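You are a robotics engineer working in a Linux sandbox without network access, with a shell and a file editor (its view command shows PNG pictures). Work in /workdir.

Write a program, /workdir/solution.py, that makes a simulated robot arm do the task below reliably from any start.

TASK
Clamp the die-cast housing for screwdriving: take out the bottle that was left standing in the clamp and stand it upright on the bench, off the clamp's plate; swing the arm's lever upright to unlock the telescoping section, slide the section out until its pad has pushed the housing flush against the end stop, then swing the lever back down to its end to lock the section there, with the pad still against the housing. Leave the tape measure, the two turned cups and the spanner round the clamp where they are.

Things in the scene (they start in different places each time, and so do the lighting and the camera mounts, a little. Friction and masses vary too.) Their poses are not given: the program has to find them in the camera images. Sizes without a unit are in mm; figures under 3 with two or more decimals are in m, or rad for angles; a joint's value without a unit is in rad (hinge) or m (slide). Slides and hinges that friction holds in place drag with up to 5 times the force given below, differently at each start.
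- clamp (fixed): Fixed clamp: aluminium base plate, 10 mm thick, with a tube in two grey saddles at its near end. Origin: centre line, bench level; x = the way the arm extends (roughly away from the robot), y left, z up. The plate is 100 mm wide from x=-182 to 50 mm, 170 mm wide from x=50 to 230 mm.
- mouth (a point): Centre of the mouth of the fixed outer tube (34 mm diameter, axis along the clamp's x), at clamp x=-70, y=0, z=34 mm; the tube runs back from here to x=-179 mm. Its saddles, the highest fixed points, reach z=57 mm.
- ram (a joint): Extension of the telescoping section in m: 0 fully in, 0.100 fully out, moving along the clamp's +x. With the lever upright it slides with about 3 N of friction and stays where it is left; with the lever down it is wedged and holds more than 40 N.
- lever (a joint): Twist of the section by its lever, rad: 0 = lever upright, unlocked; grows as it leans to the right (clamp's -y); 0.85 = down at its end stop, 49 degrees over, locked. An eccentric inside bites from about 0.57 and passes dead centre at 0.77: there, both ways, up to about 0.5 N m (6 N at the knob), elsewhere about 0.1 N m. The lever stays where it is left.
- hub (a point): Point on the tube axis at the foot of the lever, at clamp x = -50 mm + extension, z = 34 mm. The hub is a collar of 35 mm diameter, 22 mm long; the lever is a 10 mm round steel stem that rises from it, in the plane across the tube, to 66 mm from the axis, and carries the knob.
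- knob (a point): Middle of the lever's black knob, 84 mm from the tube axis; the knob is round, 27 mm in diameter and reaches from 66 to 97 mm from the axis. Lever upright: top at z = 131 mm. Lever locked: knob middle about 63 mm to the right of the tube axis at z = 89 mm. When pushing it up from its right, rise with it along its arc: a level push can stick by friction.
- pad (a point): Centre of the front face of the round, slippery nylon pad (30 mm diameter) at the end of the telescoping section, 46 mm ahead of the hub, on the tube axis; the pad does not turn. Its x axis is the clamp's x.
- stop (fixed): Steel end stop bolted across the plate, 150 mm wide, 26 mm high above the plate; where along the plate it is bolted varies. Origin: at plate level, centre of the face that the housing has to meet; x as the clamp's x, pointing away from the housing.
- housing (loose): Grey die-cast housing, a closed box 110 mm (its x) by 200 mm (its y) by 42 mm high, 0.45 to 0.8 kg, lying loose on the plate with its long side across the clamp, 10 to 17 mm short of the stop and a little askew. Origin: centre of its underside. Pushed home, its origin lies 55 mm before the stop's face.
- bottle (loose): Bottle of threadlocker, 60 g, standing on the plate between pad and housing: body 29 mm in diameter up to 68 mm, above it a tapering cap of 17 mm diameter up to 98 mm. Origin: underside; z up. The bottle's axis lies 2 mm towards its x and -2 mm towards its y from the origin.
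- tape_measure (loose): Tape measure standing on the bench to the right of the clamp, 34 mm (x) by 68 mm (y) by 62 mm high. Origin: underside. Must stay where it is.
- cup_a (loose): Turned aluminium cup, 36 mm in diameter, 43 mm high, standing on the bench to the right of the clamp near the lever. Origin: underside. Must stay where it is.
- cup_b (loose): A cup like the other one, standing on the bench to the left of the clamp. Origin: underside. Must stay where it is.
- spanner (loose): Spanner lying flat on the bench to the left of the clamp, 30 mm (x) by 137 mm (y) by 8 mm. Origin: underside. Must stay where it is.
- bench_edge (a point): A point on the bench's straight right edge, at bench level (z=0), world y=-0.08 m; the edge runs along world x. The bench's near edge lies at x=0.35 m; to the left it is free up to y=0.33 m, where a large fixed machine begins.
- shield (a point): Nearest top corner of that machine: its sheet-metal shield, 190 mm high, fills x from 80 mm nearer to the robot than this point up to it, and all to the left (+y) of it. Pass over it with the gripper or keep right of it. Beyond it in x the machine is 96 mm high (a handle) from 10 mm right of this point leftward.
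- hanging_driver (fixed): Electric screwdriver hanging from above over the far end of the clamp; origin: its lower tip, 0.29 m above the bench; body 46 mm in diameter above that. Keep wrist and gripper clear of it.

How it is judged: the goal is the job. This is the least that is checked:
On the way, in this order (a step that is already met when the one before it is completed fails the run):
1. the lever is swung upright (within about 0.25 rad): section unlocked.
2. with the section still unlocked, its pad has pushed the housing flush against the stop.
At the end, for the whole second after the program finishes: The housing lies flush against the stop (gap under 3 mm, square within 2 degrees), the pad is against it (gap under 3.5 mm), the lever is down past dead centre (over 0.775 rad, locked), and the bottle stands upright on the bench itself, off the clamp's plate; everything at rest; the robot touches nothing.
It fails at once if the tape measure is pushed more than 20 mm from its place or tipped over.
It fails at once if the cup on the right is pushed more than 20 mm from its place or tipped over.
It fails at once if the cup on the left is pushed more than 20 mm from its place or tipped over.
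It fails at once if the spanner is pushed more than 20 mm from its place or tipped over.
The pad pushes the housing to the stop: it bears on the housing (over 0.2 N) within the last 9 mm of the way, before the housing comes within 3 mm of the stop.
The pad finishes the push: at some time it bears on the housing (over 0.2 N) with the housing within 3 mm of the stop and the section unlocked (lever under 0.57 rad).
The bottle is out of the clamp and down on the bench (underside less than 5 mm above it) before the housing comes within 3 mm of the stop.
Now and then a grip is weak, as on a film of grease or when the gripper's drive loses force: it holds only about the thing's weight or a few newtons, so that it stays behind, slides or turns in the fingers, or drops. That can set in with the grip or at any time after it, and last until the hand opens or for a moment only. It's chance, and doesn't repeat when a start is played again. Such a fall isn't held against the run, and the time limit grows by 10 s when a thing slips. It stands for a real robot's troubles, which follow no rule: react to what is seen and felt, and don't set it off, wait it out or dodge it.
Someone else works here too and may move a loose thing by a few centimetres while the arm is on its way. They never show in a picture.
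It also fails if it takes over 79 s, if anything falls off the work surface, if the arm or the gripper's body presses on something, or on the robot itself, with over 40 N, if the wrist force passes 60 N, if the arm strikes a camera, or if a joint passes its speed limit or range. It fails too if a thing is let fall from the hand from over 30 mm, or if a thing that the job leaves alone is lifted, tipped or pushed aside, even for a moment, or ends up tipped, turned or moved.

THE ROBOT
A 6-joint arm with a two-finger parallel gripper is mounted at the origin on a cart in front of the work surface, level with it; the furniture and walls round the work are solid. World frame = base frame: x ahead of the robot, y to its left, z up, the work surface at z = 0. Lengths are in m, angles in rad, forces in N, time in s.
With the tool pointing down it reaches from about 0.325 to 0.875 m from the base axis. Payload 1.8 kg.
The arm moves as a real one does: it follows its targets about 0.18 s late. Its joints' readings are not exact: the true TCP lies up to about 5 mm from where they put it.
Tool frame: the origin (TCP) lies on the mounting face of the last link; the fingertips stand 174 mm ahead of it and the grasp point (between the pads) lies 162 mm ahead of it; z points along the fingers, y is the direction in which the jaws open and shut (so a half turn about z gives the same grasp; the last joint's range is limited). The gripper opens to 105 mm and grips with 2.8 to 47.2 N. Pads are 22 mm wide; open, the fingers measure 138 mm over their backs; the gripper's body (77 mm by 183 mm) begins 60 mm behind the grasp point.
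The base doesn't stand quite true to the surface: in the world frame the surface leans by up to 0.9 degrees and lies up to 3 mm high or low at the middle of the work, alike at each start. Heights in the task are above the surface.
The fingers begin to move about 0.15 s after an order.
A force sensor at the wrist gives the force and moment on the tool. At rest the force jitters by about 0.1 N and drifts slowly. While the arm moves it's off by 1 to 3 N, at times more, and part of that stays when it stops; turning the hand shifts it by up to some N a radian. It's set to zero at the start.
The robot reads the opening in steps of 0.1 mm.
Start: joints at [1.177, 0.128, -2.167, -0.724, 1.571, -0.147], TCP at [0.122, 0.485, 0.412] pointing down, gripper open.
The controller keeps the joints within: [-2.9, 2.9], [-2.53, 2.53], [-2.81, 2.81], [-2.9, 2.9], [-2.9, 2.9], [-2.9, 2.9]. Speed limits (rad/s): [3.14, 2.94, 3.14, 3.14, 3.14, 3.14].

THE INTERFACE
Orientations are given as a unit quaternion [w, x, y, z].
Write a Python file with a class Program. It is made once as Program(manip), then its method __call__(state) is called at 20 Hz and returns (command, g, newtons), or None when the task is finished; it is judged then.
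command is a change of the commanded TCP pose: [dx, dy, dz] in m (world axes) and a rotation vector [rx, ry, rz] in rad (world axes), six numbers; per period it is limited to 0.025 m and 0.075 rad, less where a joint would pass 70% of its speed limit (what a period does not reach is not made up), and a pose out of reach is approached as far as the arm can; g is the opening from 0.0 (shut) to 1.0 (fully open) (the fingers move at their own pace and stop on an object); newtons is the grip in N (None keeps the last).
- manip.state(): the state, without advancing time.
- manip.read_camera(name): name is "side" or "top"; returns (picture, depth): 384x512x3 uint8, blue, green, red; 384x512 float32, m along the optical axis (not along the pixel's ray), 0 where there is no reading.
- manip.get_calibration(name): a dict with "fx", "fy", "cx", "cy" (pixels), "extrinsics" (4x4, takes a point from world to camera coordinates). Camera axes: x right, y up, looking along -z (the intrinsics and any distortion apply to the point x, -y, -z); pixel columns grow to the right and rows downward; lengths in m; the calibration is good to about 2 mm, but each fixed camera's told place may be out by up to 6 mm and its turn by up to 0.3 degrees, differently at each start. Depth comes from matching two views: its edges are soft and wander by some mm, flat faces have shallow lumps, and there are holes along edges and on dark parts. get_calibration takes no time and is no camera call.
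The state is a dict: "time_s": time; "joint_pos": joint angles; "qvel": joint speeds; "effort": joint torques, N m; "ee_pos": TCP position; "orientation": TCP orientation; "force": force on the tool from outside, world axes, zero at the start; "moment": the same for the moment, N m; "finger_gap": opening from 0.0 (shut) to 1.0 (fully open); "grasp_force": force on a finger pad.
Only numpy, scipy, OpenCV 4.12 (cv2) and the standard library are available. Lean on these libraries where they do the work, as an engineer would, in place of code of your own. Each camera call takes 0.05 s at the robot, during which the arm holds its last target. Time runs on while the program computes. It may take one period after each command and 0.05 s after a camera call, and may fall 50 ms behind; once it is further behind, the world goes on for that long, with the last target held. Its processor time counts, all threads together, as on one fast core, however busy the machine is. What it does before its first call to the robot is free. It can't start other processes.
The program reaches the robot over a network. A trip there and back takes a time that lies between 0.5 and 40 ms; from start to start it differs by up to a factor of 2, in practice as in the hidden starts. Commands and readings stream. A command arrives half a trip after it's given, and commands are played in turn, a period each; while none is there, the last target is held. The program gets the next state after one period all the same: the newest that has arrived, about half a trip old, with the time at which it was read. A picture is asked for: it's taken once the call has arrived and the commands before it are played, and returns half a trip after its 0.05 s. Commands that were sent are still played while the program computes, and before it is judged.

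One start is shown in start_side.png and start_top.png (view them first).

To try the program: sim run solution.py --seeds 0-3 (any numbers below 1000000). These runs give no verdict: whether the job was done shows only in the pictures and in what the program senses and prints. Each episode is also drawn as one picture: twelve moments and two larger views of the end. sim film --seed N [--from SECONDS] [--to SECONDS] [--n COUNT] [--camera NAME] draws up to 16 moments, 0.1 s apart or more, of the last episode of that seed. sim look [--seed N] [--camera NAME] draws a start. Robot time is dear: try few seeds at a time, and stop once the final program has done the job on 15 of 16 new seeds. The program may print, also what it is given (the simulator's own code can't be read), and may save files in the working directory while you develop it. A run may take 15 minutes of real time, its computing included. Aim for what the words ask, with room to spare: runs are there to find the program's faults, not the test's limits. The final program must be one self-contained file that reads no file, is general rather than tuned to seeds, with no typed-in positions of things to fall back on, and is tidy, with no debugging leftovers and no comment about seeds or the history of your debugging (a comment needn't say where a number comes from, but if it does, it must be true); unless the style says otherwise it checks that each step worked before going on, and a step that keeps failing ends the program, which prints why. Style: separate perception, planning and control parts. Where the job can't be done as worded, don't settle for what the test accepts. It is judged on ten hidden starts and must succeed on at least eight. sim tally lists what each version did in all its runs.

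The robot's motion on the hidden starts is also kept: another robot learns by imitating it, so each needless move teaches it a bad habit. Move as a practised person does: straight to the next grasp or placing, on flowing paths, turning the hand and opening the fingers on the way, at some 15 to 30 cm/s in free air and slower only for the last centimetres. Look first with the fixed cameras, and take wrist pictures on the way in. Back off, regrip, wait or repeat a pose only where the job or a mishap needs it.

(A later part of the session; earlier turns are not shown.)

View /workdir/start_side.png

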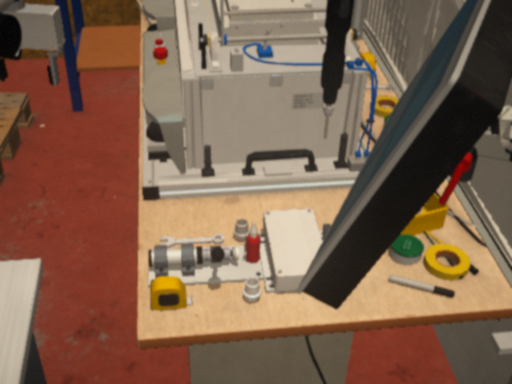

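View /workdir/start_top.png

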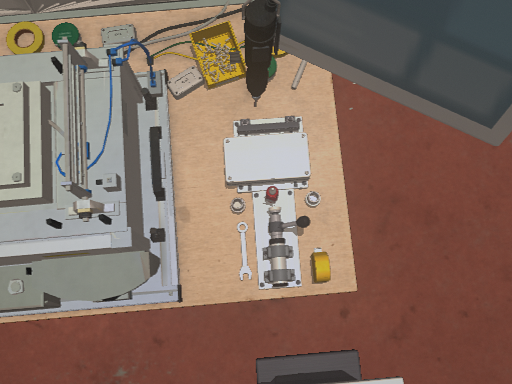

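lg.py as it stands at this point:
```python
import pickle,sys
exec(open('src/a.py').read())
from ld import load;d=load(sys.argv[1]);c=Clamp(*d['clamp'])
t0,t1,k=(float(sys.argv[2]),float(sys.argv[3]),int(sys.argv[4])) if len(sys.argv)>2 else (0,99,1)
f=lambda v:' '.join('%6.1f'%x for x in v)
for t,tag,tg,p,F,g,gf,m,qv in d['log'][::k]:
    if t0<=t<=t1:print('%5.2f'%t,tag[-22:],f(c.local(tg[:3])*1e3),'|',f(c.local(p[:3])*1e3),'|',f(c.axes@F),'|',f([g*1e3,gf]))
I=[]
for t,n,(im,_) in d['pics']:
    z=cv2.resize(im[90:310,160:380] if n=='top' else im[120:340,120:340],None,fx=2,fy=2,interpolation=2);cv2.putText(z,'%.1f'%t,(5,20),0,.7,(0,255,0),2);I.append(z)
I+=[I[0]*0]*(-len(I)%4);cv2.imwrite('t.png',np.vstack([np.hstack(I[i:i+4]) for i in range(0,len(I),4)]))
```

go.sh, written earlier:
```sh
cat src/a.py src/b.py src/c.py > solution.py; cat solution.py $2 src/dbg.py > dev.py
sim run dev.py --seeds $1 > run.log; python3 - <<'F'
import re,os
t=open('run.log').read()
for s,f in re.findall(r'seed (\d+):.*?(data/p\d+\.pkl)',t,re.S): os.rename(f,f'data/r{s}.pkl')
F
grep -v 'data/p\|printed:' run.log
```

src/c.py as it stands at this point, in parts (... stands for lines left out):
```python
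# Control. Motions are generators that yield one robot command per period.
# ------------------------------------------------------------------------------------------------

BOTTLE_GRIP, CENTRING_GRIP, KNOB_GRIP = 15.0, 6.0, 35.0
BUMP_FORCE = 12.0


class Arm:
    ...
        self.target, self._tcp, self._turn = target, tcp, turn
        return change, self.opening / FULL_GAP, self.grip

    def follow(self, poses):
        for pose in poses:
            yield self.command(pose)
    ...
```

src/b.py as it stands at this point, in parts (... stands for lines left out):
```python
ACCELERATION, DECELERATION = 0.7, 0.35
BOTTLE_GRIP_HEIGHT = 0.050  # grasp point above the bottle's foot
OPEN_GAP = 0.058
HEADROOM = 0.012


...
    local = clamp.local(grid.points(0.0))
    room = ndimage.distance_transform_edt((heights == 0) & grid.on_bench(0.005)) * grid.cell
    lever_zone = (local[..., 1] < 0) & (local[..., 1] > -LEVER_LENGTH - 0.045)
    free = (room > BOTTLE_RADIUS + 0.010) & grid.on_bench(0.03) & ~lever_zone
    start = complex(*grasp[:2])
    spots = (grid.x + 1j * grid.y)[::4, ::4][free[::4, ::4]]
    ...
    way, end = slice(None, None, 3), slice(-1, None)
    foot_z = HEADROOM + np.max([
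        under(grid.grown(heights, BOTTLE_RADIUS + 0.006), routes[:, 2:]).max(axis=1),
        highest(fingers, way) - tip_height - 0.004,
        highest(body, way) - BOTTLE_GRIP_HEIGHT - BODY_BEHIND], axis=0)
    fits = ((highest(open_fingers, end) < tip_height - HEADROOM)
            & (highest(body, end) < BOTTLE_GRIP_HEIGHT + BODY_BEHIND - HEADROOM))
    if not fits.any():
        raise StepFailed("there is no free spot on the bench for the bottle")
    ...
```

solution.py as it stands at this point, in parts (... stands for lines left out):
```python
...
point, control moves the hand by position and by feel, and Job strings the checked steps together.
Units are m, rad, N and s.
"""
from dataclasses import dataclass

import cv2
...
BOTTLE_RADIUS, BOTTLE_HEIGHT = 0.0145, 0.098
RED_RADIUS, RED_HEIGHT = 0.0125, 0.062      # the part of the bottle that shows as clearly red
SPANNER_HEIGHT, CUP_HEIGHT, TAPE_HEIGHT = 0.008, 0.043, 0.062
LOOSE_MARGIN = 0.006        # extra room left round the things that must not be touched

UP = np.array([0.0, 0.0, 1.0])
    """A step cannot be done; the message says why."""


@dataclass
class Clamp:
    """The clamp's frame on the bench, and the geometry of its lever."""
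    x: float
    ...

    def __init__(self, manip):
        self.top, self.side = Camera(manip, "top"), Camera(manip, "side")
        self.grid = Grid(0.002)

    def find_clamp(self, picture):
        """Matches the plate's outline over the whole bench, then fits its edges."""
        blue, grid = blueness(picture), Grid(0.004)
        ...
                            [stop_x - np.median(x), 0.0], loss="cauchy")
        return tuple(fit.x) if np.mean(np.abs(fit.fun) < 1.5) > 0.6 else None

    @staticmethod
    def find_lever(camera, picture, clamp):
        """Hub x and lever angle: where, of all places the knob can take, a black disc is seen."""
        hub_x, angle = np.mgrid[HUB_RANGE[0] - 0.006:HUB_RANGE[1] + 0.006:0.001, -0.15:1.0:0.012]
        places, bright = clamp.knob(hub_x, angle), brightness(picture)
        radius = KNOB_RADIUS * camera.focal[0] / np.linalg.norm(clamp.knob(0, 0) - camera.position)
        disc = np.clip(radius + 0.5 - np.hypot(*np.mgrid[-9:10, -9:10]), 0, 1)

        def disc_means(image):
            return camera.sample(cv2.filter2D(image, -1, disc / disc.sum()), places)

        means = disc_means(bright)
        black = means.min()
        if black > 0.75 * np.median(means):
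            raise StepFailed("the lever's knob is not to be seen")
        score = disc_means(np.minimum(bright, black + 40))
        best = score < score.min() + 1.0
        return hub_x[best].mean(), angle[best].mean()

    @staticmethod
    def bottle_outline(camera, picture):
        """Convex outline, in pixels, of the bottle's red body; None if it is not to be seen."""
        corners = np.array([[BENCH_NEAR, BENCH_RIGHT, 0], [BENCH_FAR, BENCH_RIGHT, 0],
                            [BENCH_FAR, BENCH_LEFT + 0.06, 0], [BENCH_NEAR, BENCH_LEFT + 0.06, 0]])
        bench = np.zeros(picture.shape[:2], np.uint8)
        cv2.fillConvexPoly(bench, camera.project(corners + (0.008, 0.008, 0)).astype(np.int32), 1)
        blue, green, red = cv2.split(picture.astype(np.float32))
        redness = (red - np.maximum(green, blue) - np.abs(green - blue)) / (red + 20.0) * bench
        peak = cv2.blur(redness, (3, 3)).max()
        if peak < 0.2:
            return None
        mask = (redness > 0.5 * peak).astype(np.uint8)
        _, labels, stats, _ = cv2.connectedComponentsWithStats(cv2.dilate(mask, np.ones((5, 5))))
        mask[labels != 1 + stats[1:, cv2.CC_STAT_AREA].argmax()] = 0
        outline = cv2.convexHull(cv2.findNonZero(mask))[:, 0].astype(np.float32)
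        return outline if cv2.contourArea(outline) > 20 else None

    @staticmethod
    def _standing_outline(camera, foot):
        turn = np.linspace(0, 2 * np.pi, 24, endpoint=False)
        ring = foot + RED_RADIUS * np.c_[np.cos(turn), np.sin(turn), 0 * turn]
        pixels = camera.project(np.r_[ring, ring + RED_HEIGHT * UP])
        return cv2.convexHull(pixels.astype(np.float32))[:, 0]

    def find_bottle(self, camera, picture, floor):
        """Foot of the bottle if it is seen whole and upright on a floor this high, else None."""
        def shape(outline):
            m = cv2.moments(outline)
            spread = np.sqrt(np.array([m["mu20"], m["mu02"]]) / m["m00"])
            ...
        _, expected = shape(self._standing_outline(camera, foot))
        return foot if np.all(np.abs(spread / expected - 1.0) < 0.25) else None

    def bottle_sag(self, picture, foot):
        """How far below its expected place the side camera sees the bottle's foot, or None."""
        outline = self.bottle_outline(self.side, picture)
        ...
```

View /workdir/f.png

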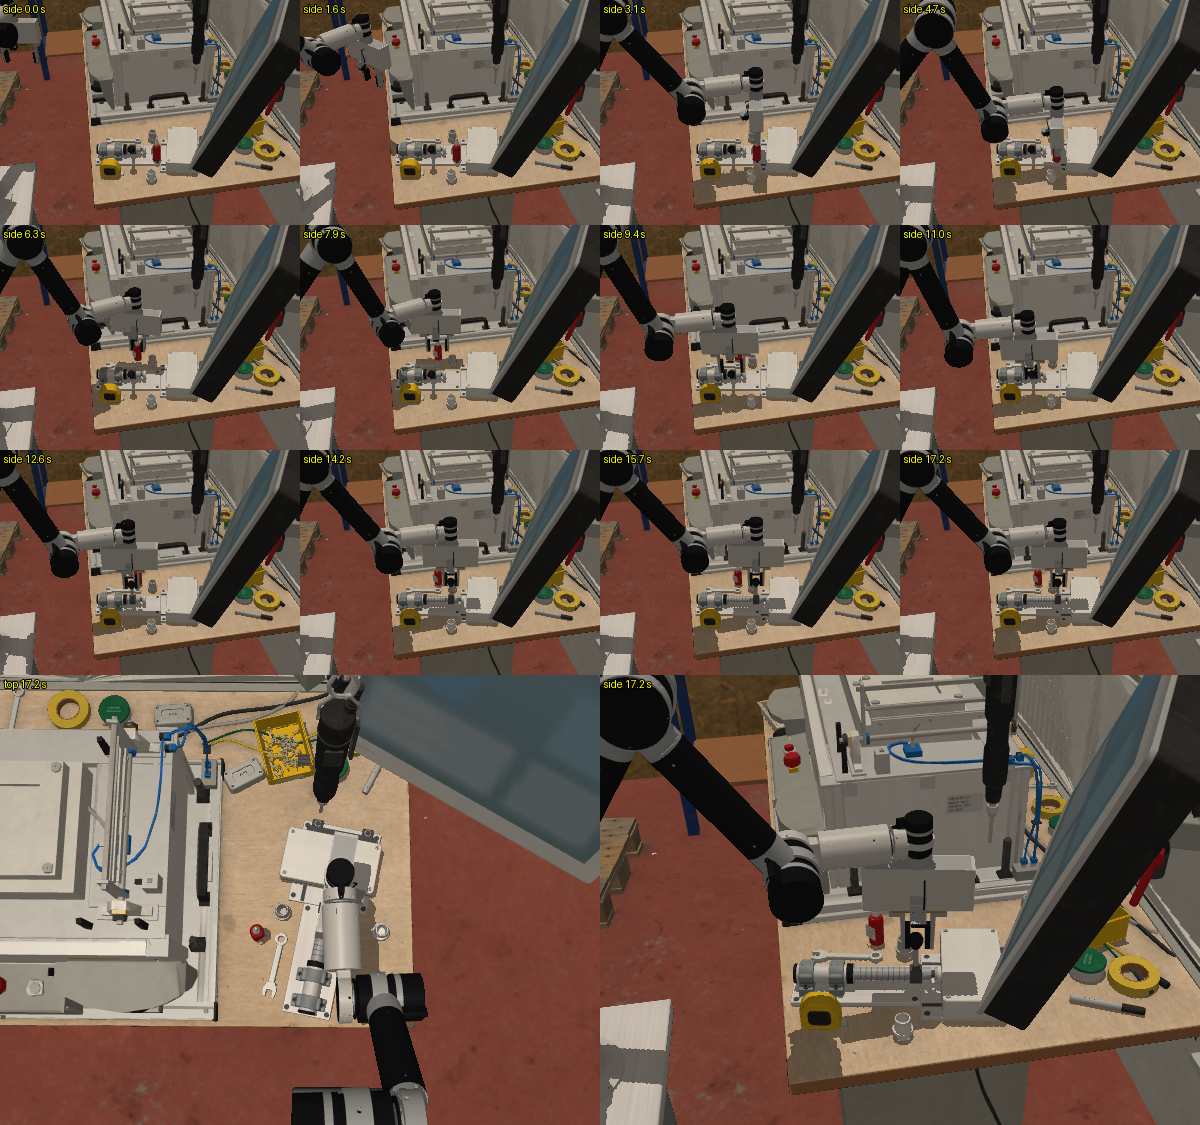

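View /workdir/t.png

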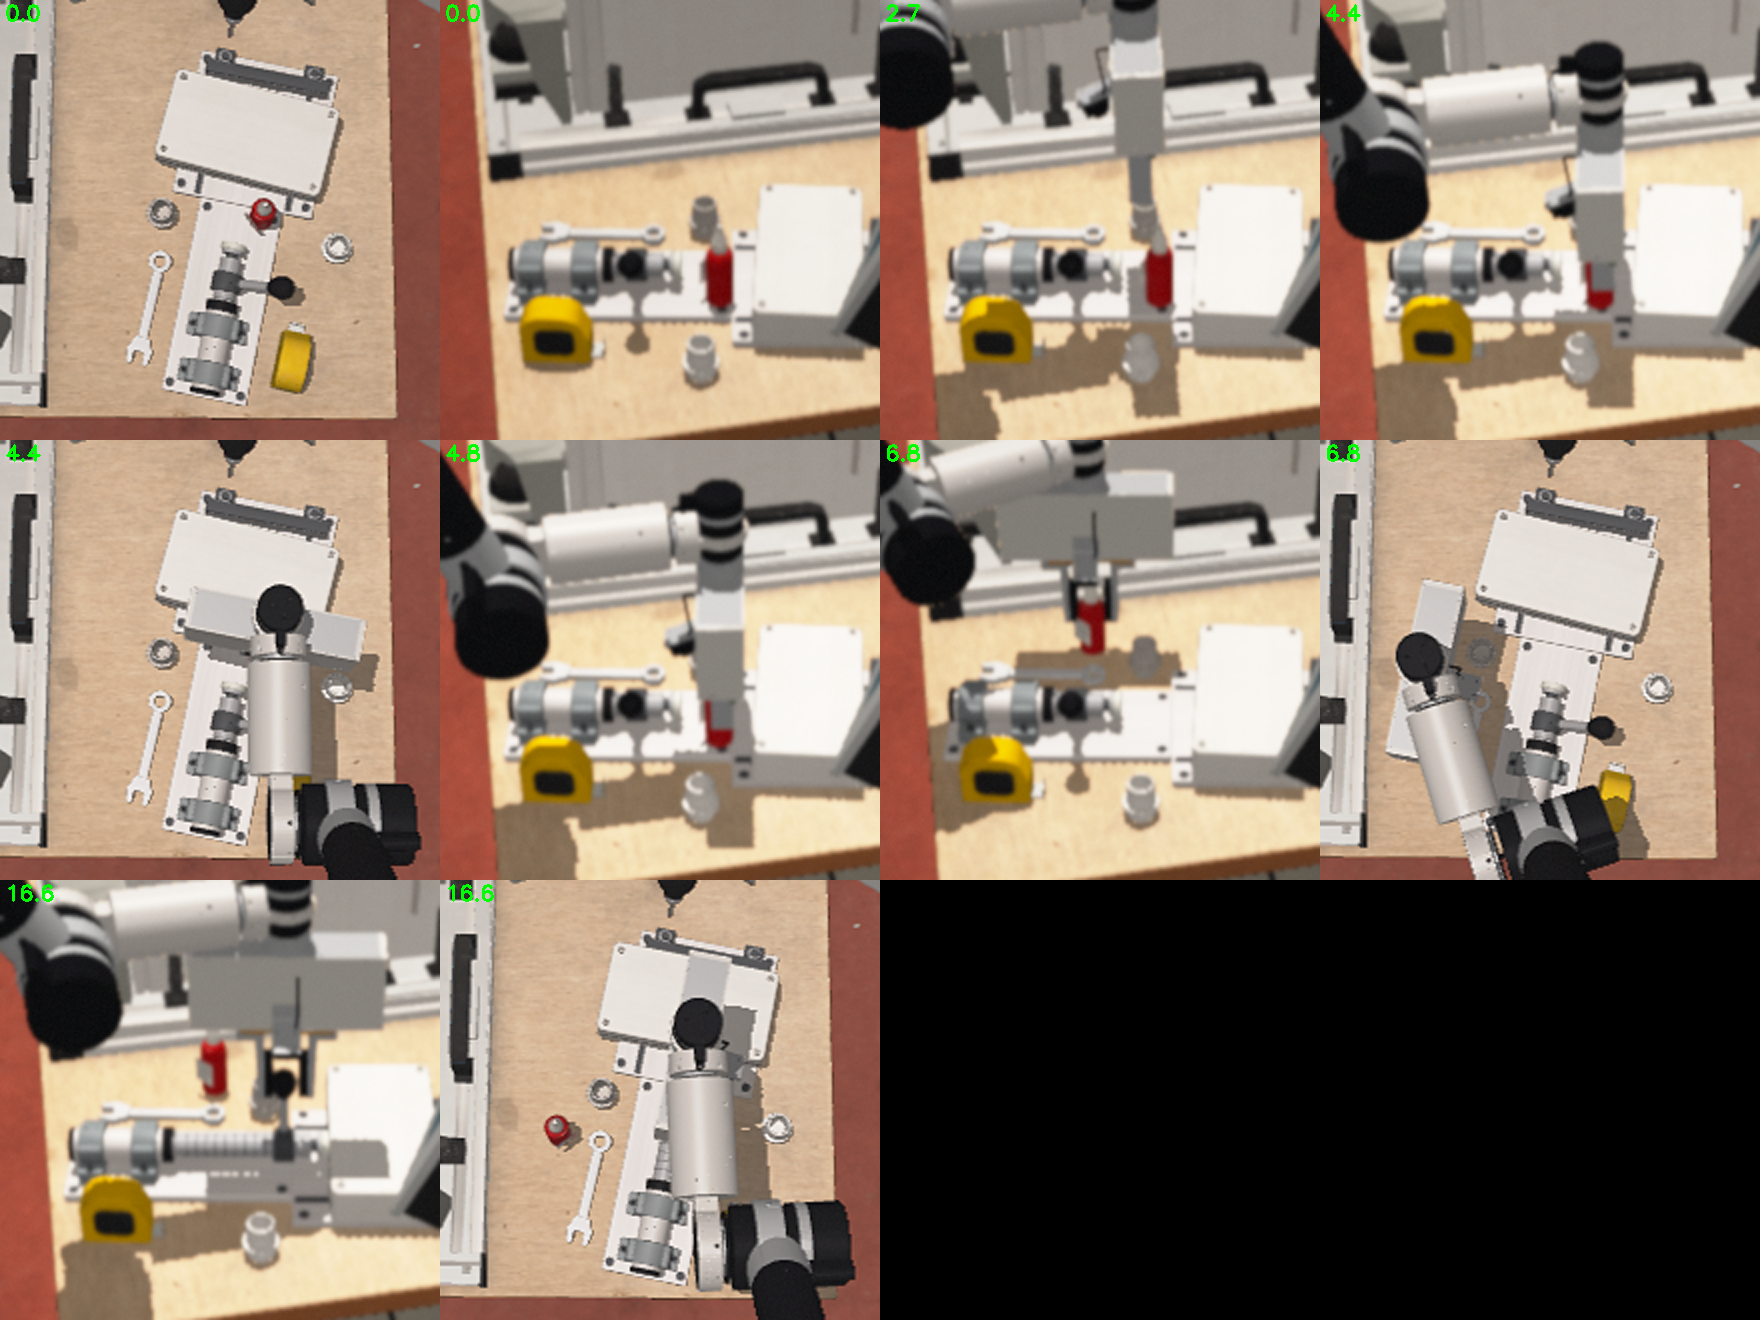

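```bash
cd /workdir; sed -i 's/cv2.dilate(mask, np.ones((5, 5)))/cv2.dilate(mask, np.ones((15, 15)))/; s/^LOOSE_MARGIN = 0.006/LOOSE_MARGIN = 0.008/' src/a.py
sed -i 's/^HEADROOM = 0.012/HEADROOM = 0.014/; s/BOTTLE_RADIUS + 0.010) & grid/BOTTLE_RADIUS + 0.008) \& grid/; s/tip_height - 0.004,/tip_height - 0.006,/; s/BOTTLE_GRIP_HEIGHT + BODY_BEHIND - HEADROOM/BOTTLE_GRIP_HEIGHT + BODY_BEHIND - 0.012/' src/b.py
python3 - <<'E'
s=open('src/c.py').read()
a=s.index("    def follow(self");b=s.index("class Program")
s=s[:a]+'''    def follow(self, poses, trouble=None):
        """Plays the poses; stops and returns False on a bump or when trouble() is true."""
        self.tare()
        for pose in poses:
            if np.linalg.norm(self.force) > BUMP_FORCE:
                yield self.ease()
                return False
            if trouble and trouble():
                return False
            yield self.command(pose)
        return True

    def ease(self):
        """The command that takes the strain off: the target comes back to where the hand is."""
        return self.command(self.target + np.clip(self.pose - self.target, -0.012, 0.012))

    def wait(self, done, limit):
        for _ in range(round(limit / PERIOD)):
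            if done():
                return True
            yield self.command()
        return done()

    def settle(self):
        """Lets the lagging hand arrive; False if it has run into something."""
        def bumped():
            return np.linalg.norm(self.force) > BUMP_FORCE

        yield from self.wait(
            lambda: bumped() or np.linalg.norm((self.pose - self.target)[:3]) < 0.005, 0.6)
        if bumped():
            yield self.ease()
            return False
        return True

    def close(self, newtons):
        self.opening, self.grip = 0.0, newtons
        yield from self.wait(lambda: self.state["grasp_force"] > newtons / 2 or self.gap < 0.01, 1.0)

    def release(self):
        self.opening = OPEN_GAP
        yield self.ease()
        if not (yield from self.wait(lambda: self.gap > OPEN_GAP - 0.022, 3.0)):
            raise StepFailed("the fingers do not open")

    def rise(self, z):
        if self.target[2] < z:
            goal = np.r_[self.target[:2], z, self.target[3]]
            for pose in timed(curve(self.target, goal), FREE_SPEED):
                yield self.command(pose)
        yield from self.wait(lambda: self.pose[2] > z - 0.005, 0.6)

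    def touch_down(self, lowest):
        """Lowers the hand slowly until what it holds bears on something, or down to a height."""
        recent = deque(maxlen=6)
        while self.pose[2] > lowest and self.target[2] > lowest - 0.012:
            recent.append(self.force[2])
            if recent[-1] - min(recent) > TOUCH_FORCE or recent[-1] > 2 * TOUCH_FORCE:
                return
            yield self.command(self.target - (0, 0, TOUCH_SPEED * PERIOD, 0))


class Lever:
    """Works the lever by its knob, which pivots between jaws that shut along the tube.

    The hand follows the mechanism's geometry and gives way to the forces across its motion.
    """

    def __init__(self, arm, clamp, hub_x, angle):
        self.arm, self.clamp = arm, clamp
        self.hub_x, self.angle = hub_x, angle   # as commanded
        self.offset = np.zeros(3)               # of the hand's reading from the knob
        self.give = 0.0                         # along the stem

    @property
    def reached(self):
        """Hub x and lever angle according to the hand's position."""
        return self.clamp.lever_state(self.arm.pose[:3] - self.offset)

    @property
    def effort(self):
        """The hand's force on the knob: along the tube, towards locked, outward."""
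        return -self.clamp.lever_axes(self.reached[1]) @ self.arm.force

    def grasp(self):
        arm, clamp = self.arm, self.clamp
        knob = clamp.knob(self.hub_x, self.angle)
        clear_z = max(BOTTLE_HEIGHT, knob[2] + KNOB_RADIUS) + HOVER
        path = reach_over(arm.target, np.r_[knob, clamp.yaw], clear_z)
        if not ((yield from arm.follow(timed(path, FREE_SPEED))) and (yield from arm.settle())):
            raise Mishap("the hand ran into something on its way to the knob")
        arm.tare()
        yield from arm.close(CENTRING_GRIP)
        for _ in range(20):
            if arm.gap < 2 * KNOB_RADIUS + 0.003:
                break
            yield arm.command(arm.target - np.r_[0.0006 * np.sign(self.effort[0]) * clamp.axes[0], 0])
        yield from arm.close(KNOB_GRIP)
        self.offset = arm.pose[:3] - knob

    def _step(self, slide=0.0, swing=0.0, press=None):
        """One period's motion. With press, the force along the tube is kept near that value."""
        if abs(self.arm.gap - 2 * KNOB_RADIUS) > 0.005:
            raise Mishap("the knob slipped in the fingers")
        load = np.linalg.norm(self.arm.force)
        if load > JAM_FORCE:
            raise Mishap("the lever is jammed")
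        along, _, outward = self.effort
        pace = np.interp(load, (0.55 * JAM_FORCE, 0.85 * JAM_FORCE), (1.0, 0.2))
        self.hub_x += pace * slide - (0.0 if press is None else self._yielding(along - press))
        self.angle += pace * swing
        self.give -= self._yielding(outward)
        place = (self.clamp.knob(self.hub_x, self.angle) + self.offset
                 + self.give * self.clamp.lever_axes(self.angle)[2])
        return self.arm.command(np.r_[place, self.clamp.yaw])

    @staticmethod
    def _yielding(force):
        return np.clip(2.5e-5 * (force - np.clip(force, -2.0, 2.0)), -0.0005, 0.0005)

    @staticmethod
    def _speed(speed, remaining, end_speed):
        braking = np.sqrt(end_speed ** 2 + DECELERATION * max(remaining, 0.0))
        return min(LEVER_SPEED, speed + DECELERATION * PERIOD / 2, braking)

    def unlock(self):
        speed = 0.0
        while self.angle > 0.0 or self.reached[1] > 0.15:
            if self.angle < -0.2:
                raise Mishap("the lever does not come upright")
            speed = self._speed(speed, self.angle * LEVER_LENGTH, TOUCH_SPEED)
            yield self._step(swing=-speed * PERIOD / LEVER_LENGTH, press=0.0)

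    def push(self, home_x):
        """Slides the section out until the housing is felt to meet the stop, then eases off."""
        speed, drags = 0.0, []
        while True:
            x, force = self.reached[0], self.effort[0]
            if speed > 0.05 and x < home_x - 0.015:
                drags.append(force)
            drag = min(np.median(drags[-8:]), MAX_DRAG) if len(drags) > 4 else MAX_DRAG
            if force > (drag if x > home_x - 0.005 else MAX_DRAG + 5.0) + SEATING_FORCE:
                break
            if x > home_x + 0.012:
                raise Mishap("the pad meets no resistance")
            speed = self._speed(speed, home_x - self.hub_x, TOUCH_SPEED)
            yield self._step(slide=speed * PERIOD)
        if x < home_x - 0.005:
            raise Mishap("the section is blocked short of the stop")
        self.hub_x = x + 0.002
        yield self._step()

    def lock(self):
        """Swings the lever down until its end stop is felt, keeping the pad on the housing."""
        speed = 0.0
        while self.reached[1] < LEVER_END - 0.03 or self.effort[1] < END_STOP_FORCE:
            if self.angle > LEVER_END + 0.25 or self.effort[1] > 2 * END_STOP_FORCE:
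                raise Mishap("the lever's end stop is not felt where it should be")
            speed = self._speed(speed, (LEVER_END - self.angle) * LEVER_LENGTH, TOUCH_SPEED)
            yield self._step(swing=speed * PERIOD / LEVER_LENGTH, press=HOLDING_FORCE)


# ------------------------------------------------------------------------------------------------
# The job
# ------------------------------------------------------------------------------------------------

ATTEMPTS = 4
FLUSH_GAP, FLUSH_ANGLE = 0.0025, np.radians(1.8)


class Job:
    """The steps in order, each checked, and repeated after a mishap."""

    def __init__(self, manip, arm):
        self.manip, self.arm, self.eyes = manip, arm, Perception(manip)

    def run(self):
        try:
            self.survey()
            yield from self.repeat(self.move_bottle, self.recover_bottle)
            yield from self.repeat(self.clamp_housing, self.recover_lever)
            print("Done: the housing is clamped and the bottle stands on the bench.")
        except StepFailed as failure:
            print(f"Stopped: {failure}.")

    def repeat(self, step, recover):
        """Tries a step until it works, or until the recovery after a mishap finds it done."""
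        for _ in range(ATTEMPTS):
            try:
                return (yield from step())
            except Mishap as mishap:
                reason = str(mishap)
            print(f"At {self.arm.state['time_s']:.1f} s {reason}.")
            if (yield from recover()):
                return
        raise StepFailed(f"no success in {ATTEMPTS} attempts; in the last, {reason}")

    def survey(self):
        eyes = self.eyes
        (top, depth), (side, _) = eyes.top.read(), eyes.side.read()
        eyes.top.register(top)
        eyes.side.register(side)
        self.clamp = eyes.find_clamp(top)
        self.stop_x = eyes.find_stop(top, self.clamp)
        self.home_x = self.stop_x - HOUSING_LENGTH - PAD_AHEAD
        self.bottle = eyes.find_bottle(eyes.top, top, self.clamp)
        if self.bottle is None:
            raise StepFailed("no standing bottle is to be seen")
        eyes.match_bottle(side, self.bottle)
        self.hub_x = eyes.find_lever(eyes.top, top, self.clamp)[0]
        self.angle = eyes.find_lever(eyes.side, side, self.clamp)[1]
        self.heights = eyes.height_map(top, depth, self.clamp, self.hub_x, self.stop_x, self.bottle)
        self.pushed = False

    # The bottle

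    def move_bottle(self):
        arm = self.arm
        yield from self.reach_bottle()
        yield from arm.close(BOTTLE_GRIP)
        if self.bottle_loose():
            raise Mishap("the fingers did not get hold of the bottle")
        route = plan_carry(self.eyes.grid, self.heights, self.clamp, arm.target)
        lowered = np.r_[route[-1, :2], BOTTLE_GRIP_HEIGHT + 0.004, route[-1, 3]]
        poses = timed(curve(arm.target, *route, lowered), CARRY_SPEED, end_speed=TOUCH_SPEED)
        for k in range(0,len(poses),6):
            p0=arm.pose;t0=arm.state['time_s'];im=self.eyes.side.read()[0];arm.state=self.manip.state()
            print('sag %.2f %.2f'%(t0,arm.state['time_s']),[round(1e3*(self.eyes.bottle_sag(im,p[:3]-.05*UP) or 1)) for p in (p0,arm.pose)],end=';')
            if not (yield from arm.follow(poses[k:k+6], self.bottle_loose)):
                raise Mishap("the bottle slipped or caught on the way")
        yield from arm.touch_down(BOTTLE_GRIP_HEIGHT - 0.008)
        self.bottle = np.r_[arm.pose[:2], 0.0]
        yield from arm.release()

    def bottle_loose(self):
        return (abs(self.arm.gap - 2 * BOTTLE_RADIUS) > 0.004
                or self.arm.state["grasp_force"] < BOTTLE_GRIP / 3)

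    def see_bottle(self):
        for camera in (self.eyes.side, self.eyes.top):
            foot = self.eyes.find_bottle(camera, camera.read()[0], self.clamp)
            if foot is not None:
                return foot
        return None

    def reach_bottle(self):
        """Goes to the bottle, with a look just above it in case it has been moved meanwhile."""
        arm = self.arm
        arm.opening = OPEN_GAP
        clear_z = PLATE_TOP + BOTTLE_HEIGHT + HOVER

        def approach():
            grasp = np.r_[self.bottle + BOTTLE_GRIP_HEIGHT * UP, self.clamp.yaw - np.pi / 2]
            return timed(reach_over(arm.target, grasp, clear_z), FREE_SPEED)

        poses = approach()
        look = np.flatnonzero(np.r_[True, poses[:, 2] > clear_z - 0.012])[-1]
        clear = yield from arm.follow(poses[:look])
        foot, rest = self.see_bottle(), poses[look:]
        if foot is not None and np.linalg.norm(foot - self.bottle) > 0.004:
            print('moved',foot-self.bottle)
            self.bottle = foot
            rest = approach()
        if not (clear and (yield from arm.follow(rest)) and (yield from arm.settle())):
            raise Mishap("the hand ran into something on its way to the bottle")

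    def recover_bottle(self):
        arm = self.arm
        yield from arm.settle()
        self.eyes.side.read()
        yield from arm.release()
        yield from arm.rise(PLATE_TOP + BOTTLE_HEIGHT + HOVER)
        self.bottle = self.see_bottle()
        if self.bottle is None:
            raise StepFailed("the bottle is no longer standing")
        return False

    # The lever

    def clamp_housing(self):
        angle = LEVER_END if self.angle > DEAD_CENTRE + 0.03 else self.angle
        lever = Lever(self.arm, self.clamp, self.hub_x, angle)
        yield from lever.grasp()
        if not self.pushed:
            yield from lever.unlock()
            yield from lever.push(self.home_x)
            if not self.housing_flush():
                raise Mishap("the housing is not flush with the stop")
            self.pushed = True
        yield from lever.lock()
        print('reached',lever.reached,self.home_x,lever.offset)
        if not (yield from self.recover_lever()):
            raise Mishap("the clamp is not seen locked on the housing")

    def housing_flush(self):
        fit = self.eyes.housing_fit(self.eyes.top.read()[0], self.clamp, self.stop_x)
        print('fit',fit)
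        return fit is None or (fit[0] < FLUSH_GAP and abs(fit[1]) < FLUSH_ANGLE)

    def recover_lever(self):
        """Lets go of the knob, lifts the hand clear and looks whether the clamping is done."""
        arm, side = self.arm, self.eyes.side
        yield from arm.release()
        yield from arm.rise(arm.pose[2] + KNOB_RADIUS + HOVER)
        self.hub_x, self.angle = self.eyes.find_lever(side, side.read()[0], self.clamp)
        print('lever',self.hub_x-self.home_x,self.angle)
        self.pushed = self.pushed and self.hub_x > self.home_x - 0.005 and self.housing_flush()
        return self.pushed and self.angle > DEAD_CENTRE + 0.02


'''+s[b:]
s=s.replace('''BOTTLE_GRIP, CENTRING_GRIP, KNOB_GRIP = 15.0, 6.0, 35.0
BUMP_FORCE = 12.0
''','''BOTTLE_GRIP, CENTRING_GRIP, KNOB_GRIP = 15.0, 6.0, 42.0
LEVER_SPEED, TOUCH_SPEED = 0.10, 0.014
HOVER = TIP_AHEAD + 0.022   # grasp point above a thing that the fingers pass over
TOUCH_FORCE, BUMP_FORCE, JAM_FORCE = 3.0, 12.0, 45.0
MAX_DRAG = 15.0             # of the unlocked section
SEATING_FORCE = 10.0        # on top of the drag: the housing is at the stop
HOLDING_FORCE = 8.0         # on the housing while locking
END_STOP_FORCE = 16.0
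''')
open('src/c.py','w').write(s)
s=open('src/a.py').read()
s=s.replace("from dataclasses","from collections import deque\nfrom dataclasses")
s=s.replace('''@dataclass
class Clamp''','''class Mishap(Exception):
    """An attempt at a step went wrong, and may be repeated."""


@dataclass
class Clamp''')
s=s.replace("        self.grid = Grid(0.002)\n","        self.grid = Grid(0.002)\n        self.bottle_shift = {\"top\": np.zeros(2), \"side\": np.zeros(2)}\n")
a=s.index("    def find_bottle(");b=s.index("    def bottle_sag")
s=s[:a]+'''    @staticmethod
    def _shape(outline):
        """Middle of an outline, and its spread along the columns and the rows."""
        m = cv2.moments(outline)
        return (np.array([m["m10"], m["m01"]]) / m["m00"],
                np.sqrt(np.array([m["mu20"], m["mu02"]]) / m["m00"]))

    def match_bottle(self, picture, foot):
        """Makes the side camera agree with the top camera on where the bottle stands."""
        outline = self.bottle_outline(self.side, picture)
        if outline is not None:
            self.bottle_shift["side"] = (self.side.project(foot + RED_HEIGHT / 2 * UP)
                                         - self._shape(outline)[0])

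    def find_bottle(self, camera, picture, clamp):
        """Foot of the bottle if it is seen whole and upright, on plate or bench; else None."""
        outline = self.bottle_outline(camera, picture)
        if outline is None:
            return None
        middle, spread = self._shape(outline)
        middle += self.bottle_shift[camera.name]
        for floor in (PLATE_TOP, 0.0):
            foot = camera.at_height(middle, floor + RED_HEIGHT / 2) - RED_HEIGHT / 2 * UP
            if on_plate(clamp.local(foot)):
                break
        _, expected = self._shape(self._standing_outline(camera, foot))
        return foot if np.all(np.abs(spread / expected - 1.0) < 0.25) else None

'''+s[b:]
open('src/a.py','w').write(s)
E
bash go.sh 0-3; python3 lg.py 0 9.5 99 2 | tr -s ' '
```

```text
seed 0: ran (16.97 s, 0.12 s of it while the program computed)
  peaks (forces smoothed over 0.04 s; joint_speed as a share of its limit): {'wrist_N': 34.75, 'joint_speed': 0.32}
    sag 4.00 4.06 [3, 3];sag 4.36 4.42 [4, 9];sag 4.72 4.78 [3, 11];sag 5.08 5.13 [3, 8];sag 5.43 5.49 [5, 14];sag 5.79 5.85 [3, 4];fit (np.float64(0.00027587916450599686), np.float64(0.0010531929789492505))
    reached (np.float64(0.043099809307028634), np.float64(0.8749926399287673)) 0.042000000000000065 [-5.60313705e-05  4.84025111e-04  1.15111173e-03]
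    lever 0.0006666666666666002 0.855
    fit (np.float64(0.00042846272278809555), np.float64(0.0008249039448073595))
    Done: the housing is clamped and the bottle stands on the bench.
seed 1: ran (16.62 s, 0.14 s of it while the program computed)
  peaks (forces smoothed over 0.04 s; joint_speed as a share of its limit): {'wrist_N': 39.05, 'joint_speed': 0.35}
    sag 3.77 3.84 [1, 1];sag 4.14 4.21 [2, 6];sag 4.51 4.58 [1, 5];sag 4.88 4.94 [3, 6];sag 5.24 5.31 [2, 5];sag 5.61 5.67 [3, 7];fit (np.float64(5.550633228824298e-17), np.float64(5.171864772596221e-19))
    reached (np.float64(0.0381051750075493), np.float64(0.876091250690122)) 0.03579999999999997 [0.00027883 0.00051325 0.0014154 ]
    lever 0.0009142857142857355 0.84
    fit (np.float64(0.0004959738352557542), np.float64(0.0010169201574833121))
    Done: the housing is clamped and the bottle stands on the bench.
seed 2: ran (16.68 s, 0.09 s of it while the program computed)
  peaks (forces smoothed over 0.04 s; joint_speed as a share of its limit): {'wrist_N': 32.42, 'joint_speed': 0.33}
    sag 3.88 3.95 [1, 1];sag 4.25 4.32 [2, 7];sag 4.62 4.68 [2, 8];sag 4.98 5.05 [2, 8];sag 5.35 5.42 [5, 10];sag 5.72 5.78 [3, 6];fit (np.float64(0.00048241347905800497), np.float64(0.0006989774535614188))
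    reached (np.float64(0.04022644980114896), np.float64(0.8698070690095316)) 0.039599999999999996 [0.00010673 0.00053406 0.00118516]
    lever 0.0006000000000000033 0.858
    fit (np.float64(0.0005929723063969257), np.float64(0.0024598241454605735))
    Done: the housing is clamped and the bottle stands on the bench.
seed 3: ran (16.4 s, 0.1 s of it while the program computed)
  peaks (forces smoothed over 0.04 s; joint_speed as a share of its limit): {'wrist_N': 30.44, 'joint_speed': 0.34}
    sag 3.88 3.93 [3, 3];sag 4.23 4.29 [2, 7];sag 4.59 4.65 [3, 7];sag 4.95 5.01 [4, 8];sag 5.31 5.37 [6, 12];sag 5.67 5.72 [4, 6];fit (np.float64(0.00081689055259639), np.float64(0.003698268269736392))
    reached (np.float64(0.03456736905798408), np.float64(0.867028136910904)) 0.033599999999999935 [7.67063591e-05 3.47647309e-04 1.23685175e-03]
    lever -0.002028571428571359 0.8597142857142857
    fit (np.float64(0.0008202226723170683), np.float64(0.003915610659573073))
    Done: the housing is clamped and the bottle stands on the bench.
seed 0 drawn, picture: /workdir/pics/film_20_0.png
seed 1 drawn, picture: /workdir/pics/film_20_1.png
seed 2 drawn, picture: /workdir/pics/film_20_2.png
seed 3 drawn, picture: /workdir/pics/film_20_3.png
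4 run
 9.55 clamp_hous/unlock -47.6 -51.8 102.1 | -47.7 -62.6 90.9 | 5.7 1.3 -5.4 | 25.4 42.0
 9.65 clamp_hous/unlock -47.2 -44.6 106.5 | -49.5 -61.2 92.7 | 10.2 5.0 -12.5 | 25.4 42.0
 9.75 clamp_hous/unlock -46.8 -35.8 110.9 | -50.1 -57.4 96.4 | 8.1 0.8 -10.8 | 25.4 42.0
 9.85 clamp_hous/unlock -46.8 -26.6 114.7 | -49.8 -52.0 100.7 | 2.3 -7.1 -2.3 | 25.4 42.0
 9.95 clamp_hous/unlock -46.8 -17.6 117.6 | -49.4 -45.3 105.1 | -4.7 -12.6 6.5 | 25.4 42.0
10.05 clamp_hous/unlock -47.2 -10.1 119.7 | -49.1 -37.0 109.5 | -10.2 -14.5 14.3 | 25.4 42.0
10.15 clamp_hous/unlock -47.6 -4.4 121.0 | -48.8 -28.1 113.1 | -9.8 -12.0 13.9 | 25.4 42.0
10.25 clamp_hous/unlock -47.9 -0.5 121.8 | -48.9 -20.1 115.5 | -8.4 -9.9 11.4 | 25.4 42.0
10.35 clamp_hous/unlock -48.0 1.4 122.2 | -49.1 -13.6 116.9 | -3.4 -8.3 5.6 | 25.4 42.0
10.45 clamp_hous/push -46.7 1.4 122.2 | -49.3 -9.1 117.6 | -0.1 -6.6 1.6 | 25.4 42.0
10.55 clamp_hous/push -43.7 1.4 122.2 | -49.4 -6.6 117.8 | 0.9 -6.6 -0.2 | 25.4 42.0
10.65 clamp_hous/push -38.8 1.4 122.2 | -49.1 -5.7 117.9 | -4.2 -6.7 0.7 | 25.4 42.0
10.75 clamp_hous/push -32.3 1.4 122.3 | -48.2 -5.4 117.9 | -10.6 -6.8 -1.1 | 25.4 42.0
10.85 clamp_hous/push -24.0 1.4 121.9 | -46.0 -4.7 118.1 | -11.0 -6.4 -10.3 | 25.4 42.0
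10.95 clamp_hous/push -14.2 1.4 121.6 | -41.0 -3.3 118.1 | -10.5 -6.6 -9.5 | 25.4 42.0
11.05 clamp_hous/push -4.2 1.4 121.3 | -33.9 -1.3 118.1 | -10.4 -6.3 -7.3 | 25.4 42.0
11.15 clamp_hous/push 5.8 1.4 121.1 | -24.9 -0.2 117.9 | -11.5 -6.6 -6.1 | 25.4 42.0
11.25 clamp_hous/push 15.8 1.4 120.9 | -15.0 0.0 117.8 | -11.0 -6.4 -4.4 | 25.4 42.0
11.35 clamp_hous/push 25.0 1.4 120.8 | -4.9 0.1 117.7 | -11.3 -6.8 -3.7 | 25.4 42.0
11.45 clamp_hous/push 32.4 1.4 120.7 | 5.1 0.2 117.5 | -10.9 -7.0 -4.1 | 25.4 42.0
11.55 clamp_hous/push 37.8 1.4 120.6 | 14.5 0.2 117.4 | -10.8 -6.5 -3.0 | 25.4 42.0
11.65 clamp_hous/push 41.3 1.4 120.6 | 22.4 0.2 117.3 | -10.4 -6.4 -2.1 | 25.4 42.0
11.75 clamp_hous/push 43.0 1.4 120.6 | 28.5 0.3 117.2 | -13.8 -6.8 -0.3 | 25.4 42.0
11.85 clamp_hous/push 44.4 1.4 120.6 | 32.7 0.3 117.2 | -11.5 -6.7 -1.4 | 25.4 42.0
11.95 clamp_hous/push 45.8 1.4 120.6 | 35.2 0.3 117.2 | -10.8 -6.4 -2.3 | 25.4 42.0
12.05 clamp_hous/push 47.2 1.4 120.6 | 37.0 0.3 117.1 | -11.5 -6.2 -2.7 | 25.4 42.0
12.15 clamp_hous/push 48.6 1.4 120.5 | 38.4 0.3 117.1 | -11.1 -6.3 -2.6 | 25.4 42.0
12.25 clamp_hous/push 50.0 1.4 120.5 | 39.9 0.3 117.1 | -11.5 -6.0 -2.4 | 25.4 42.0
12.35 clamp_hous/push 51.4 1.4 120.5 | 41.3 0.3 117.1 | -11.4 -6.2 -2.4 | 25.4 42.0
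12.45 clamp_hous/push 52.8 1.4 120.5 | 42.7 0.3 117.1 | -14.1 -6.5 -0.6 | 25.4 42.0
12.55 clamp_hous/push 45.3 1.4 120.8 | 43.3 0.9 116.9 | -25.4 -6.4 9.6 | 25.4 42.0
12.71 clamp_hous/lock 44.3 0.8 121.4 | 43.6 1.0 116.8 | -31.0 -7.6 14.8 | 25.4 42.0
12.81 clamp_hous/lock 43.6 -1.2 122.2 | 43.2 0.9 116.7 | -22.5 -4.7 17.1 | 25.4 42.0
12.91 clamp_hous/lock 43.4 -6.2 122.1 | 42.4 0.7 117.0 | -7.3 -0.6 2.0 | 25.4 42.0
13.01 clamp_hous/lock 43.9 -12.9 121.0 | 41.7 0.0 117.2 | 5.6 2.7 -11.4 | 25.4 42.0
13.11 clamp_hous/lock 44.6 -21.1 118.6 | 41.4 -4.0 117.3 | 9.6 5.3 -18.0 | 25.4 42.0
13.21 clamp_hous/lock 45.3 -30.4 114.8 | 41.6 -9.3 116.7 | 6.2 6.6 -13.4 | 25.4 42.0
13.31 clamp_hous/lock 45.7 -39.5 110.2 | 42.0 -15.9 115.7 | 0.6 8.4 -10.4 | 25.4 42.0
13.41 clamp_hous/lock 46.1 -47.4 104.4 | 41.9 -23.6 114.1 | 2.3 12.5 -19.4 | 25.4 42.0
13.51 clamp_hous/lock 46.4 -53.1 98.8 | 42.1 -31.5 111.4 | -2.1 13.6 -15.3 | 25.4 42.0
13.61 clamp_hous/lock 46.2 -57.6 94.5 | 42.9 -39.5 107.3 | -16.1 5.8 3.2 | 25.4 42.0
13.71 clamp_hous/lock 45.6 -60.7 91.9 | 43.3 -46.6 102.7 | -24.3 -1.2 13.4 | 25.4 42.0
13.81 clamp_hous/lock 44.9 -62.6 90.6 | 43.3 -52.5 98.2 | -23.9 -2.7 13.4 | 25.4 42.0
13.91 clamp_hous/lock 44.3 -63.7 89.7 | 43.1 -56.3 95.0 | -19.7 -0.3 9.8 | 25.4 42.0
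14.01 clamp_hous/lock 44.0 -64.7 88.7 | 42.8 -58.4 93.2 | -15.0 3.8 5.5 | 25.4 42.0
14.11 clamp_hous/lock 43.9 -65.6 87.6 | 42.6 -59.4 92.2 | -11.6 6.7 2.7 | 25.4 42.0
14.21 clamp_hous/lock 43.9 -66.3 86.4 | 42.6 -60.3 91.4 | -10.3 7.1 2.3 | 25.4 42.0
14.31 clamp_hous/lock 43.9 -67.1 85.2 | 42.5 -61.1 90.5 | -10.2 7.0 2.6 | 25.4 42.0
14.41 clamp_hous/lock 43.8 -67.9 84.1 | 42.5 -62.1 89.5 | -10.6 5.8 3.5 | 25.4 42.0
14.51 clamp_hous/lock 43.7 -68.7 83.0 | 42.7 -62.8 88.6 | -14.2 8.0 9.2 | 25.4 42.0
14.61 recover_le/release 43.0 -63.1 88.2 | 43.0 -63.1 88.2 | -19.3 8.5 16.5 | 25.4 42.0
14.71 release/wait 43.0 -63.1 88.2 | 43.1 -63.2 88.0 | -21.3 8.2 20.5 | 25.4 42.0
14.81 release/wait 43.0 -63.1 88.2 | 43.1 -63.5 87.8 | -3.9 2.7 1.2 | 28.5 1.8
14.91 recover_le/rise 43.0 -63.1 90.0 | 43.3 -64.0 87.9 | -0.1 -0.1 0.6 | 44.5 0.0
15.01 recover_le/rise 43.0 -63.1 98.7 | 42.2 -64.5 86.8 | -0.4 -0.2 0.0 | 56.2 0.0
15.11 recover_le/rise 43.0 -63.1 112.5 | 41.2 -64.9 87.7 | -0.2 0.2 -0.2 | 57.8 0.0
15.21 recover_le/rise 43.0 -63.1 123.4 | 40.2 -65.1 94.0 | -0.8 -0.4 -0.8 | 58.0 0.0
15.31 recover_le/rise 43.0 -63.1 130.8 | 41.6 -65.0 107.4 | -0.8 -0.1 -0.2 | 58.0 0.0
15.41 recover_le/rise 43.0 -63.1 134.7 | 42.8 -64.8 120.5 | 0.0 -0.5 1.1 | 58.0 0.0
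15.51 recover_le/rise 43.0 -63.1 135.4 | 43.4 -64.7 129.6 | -0.0 -0.6 0.5 | 58.0 0.0
```

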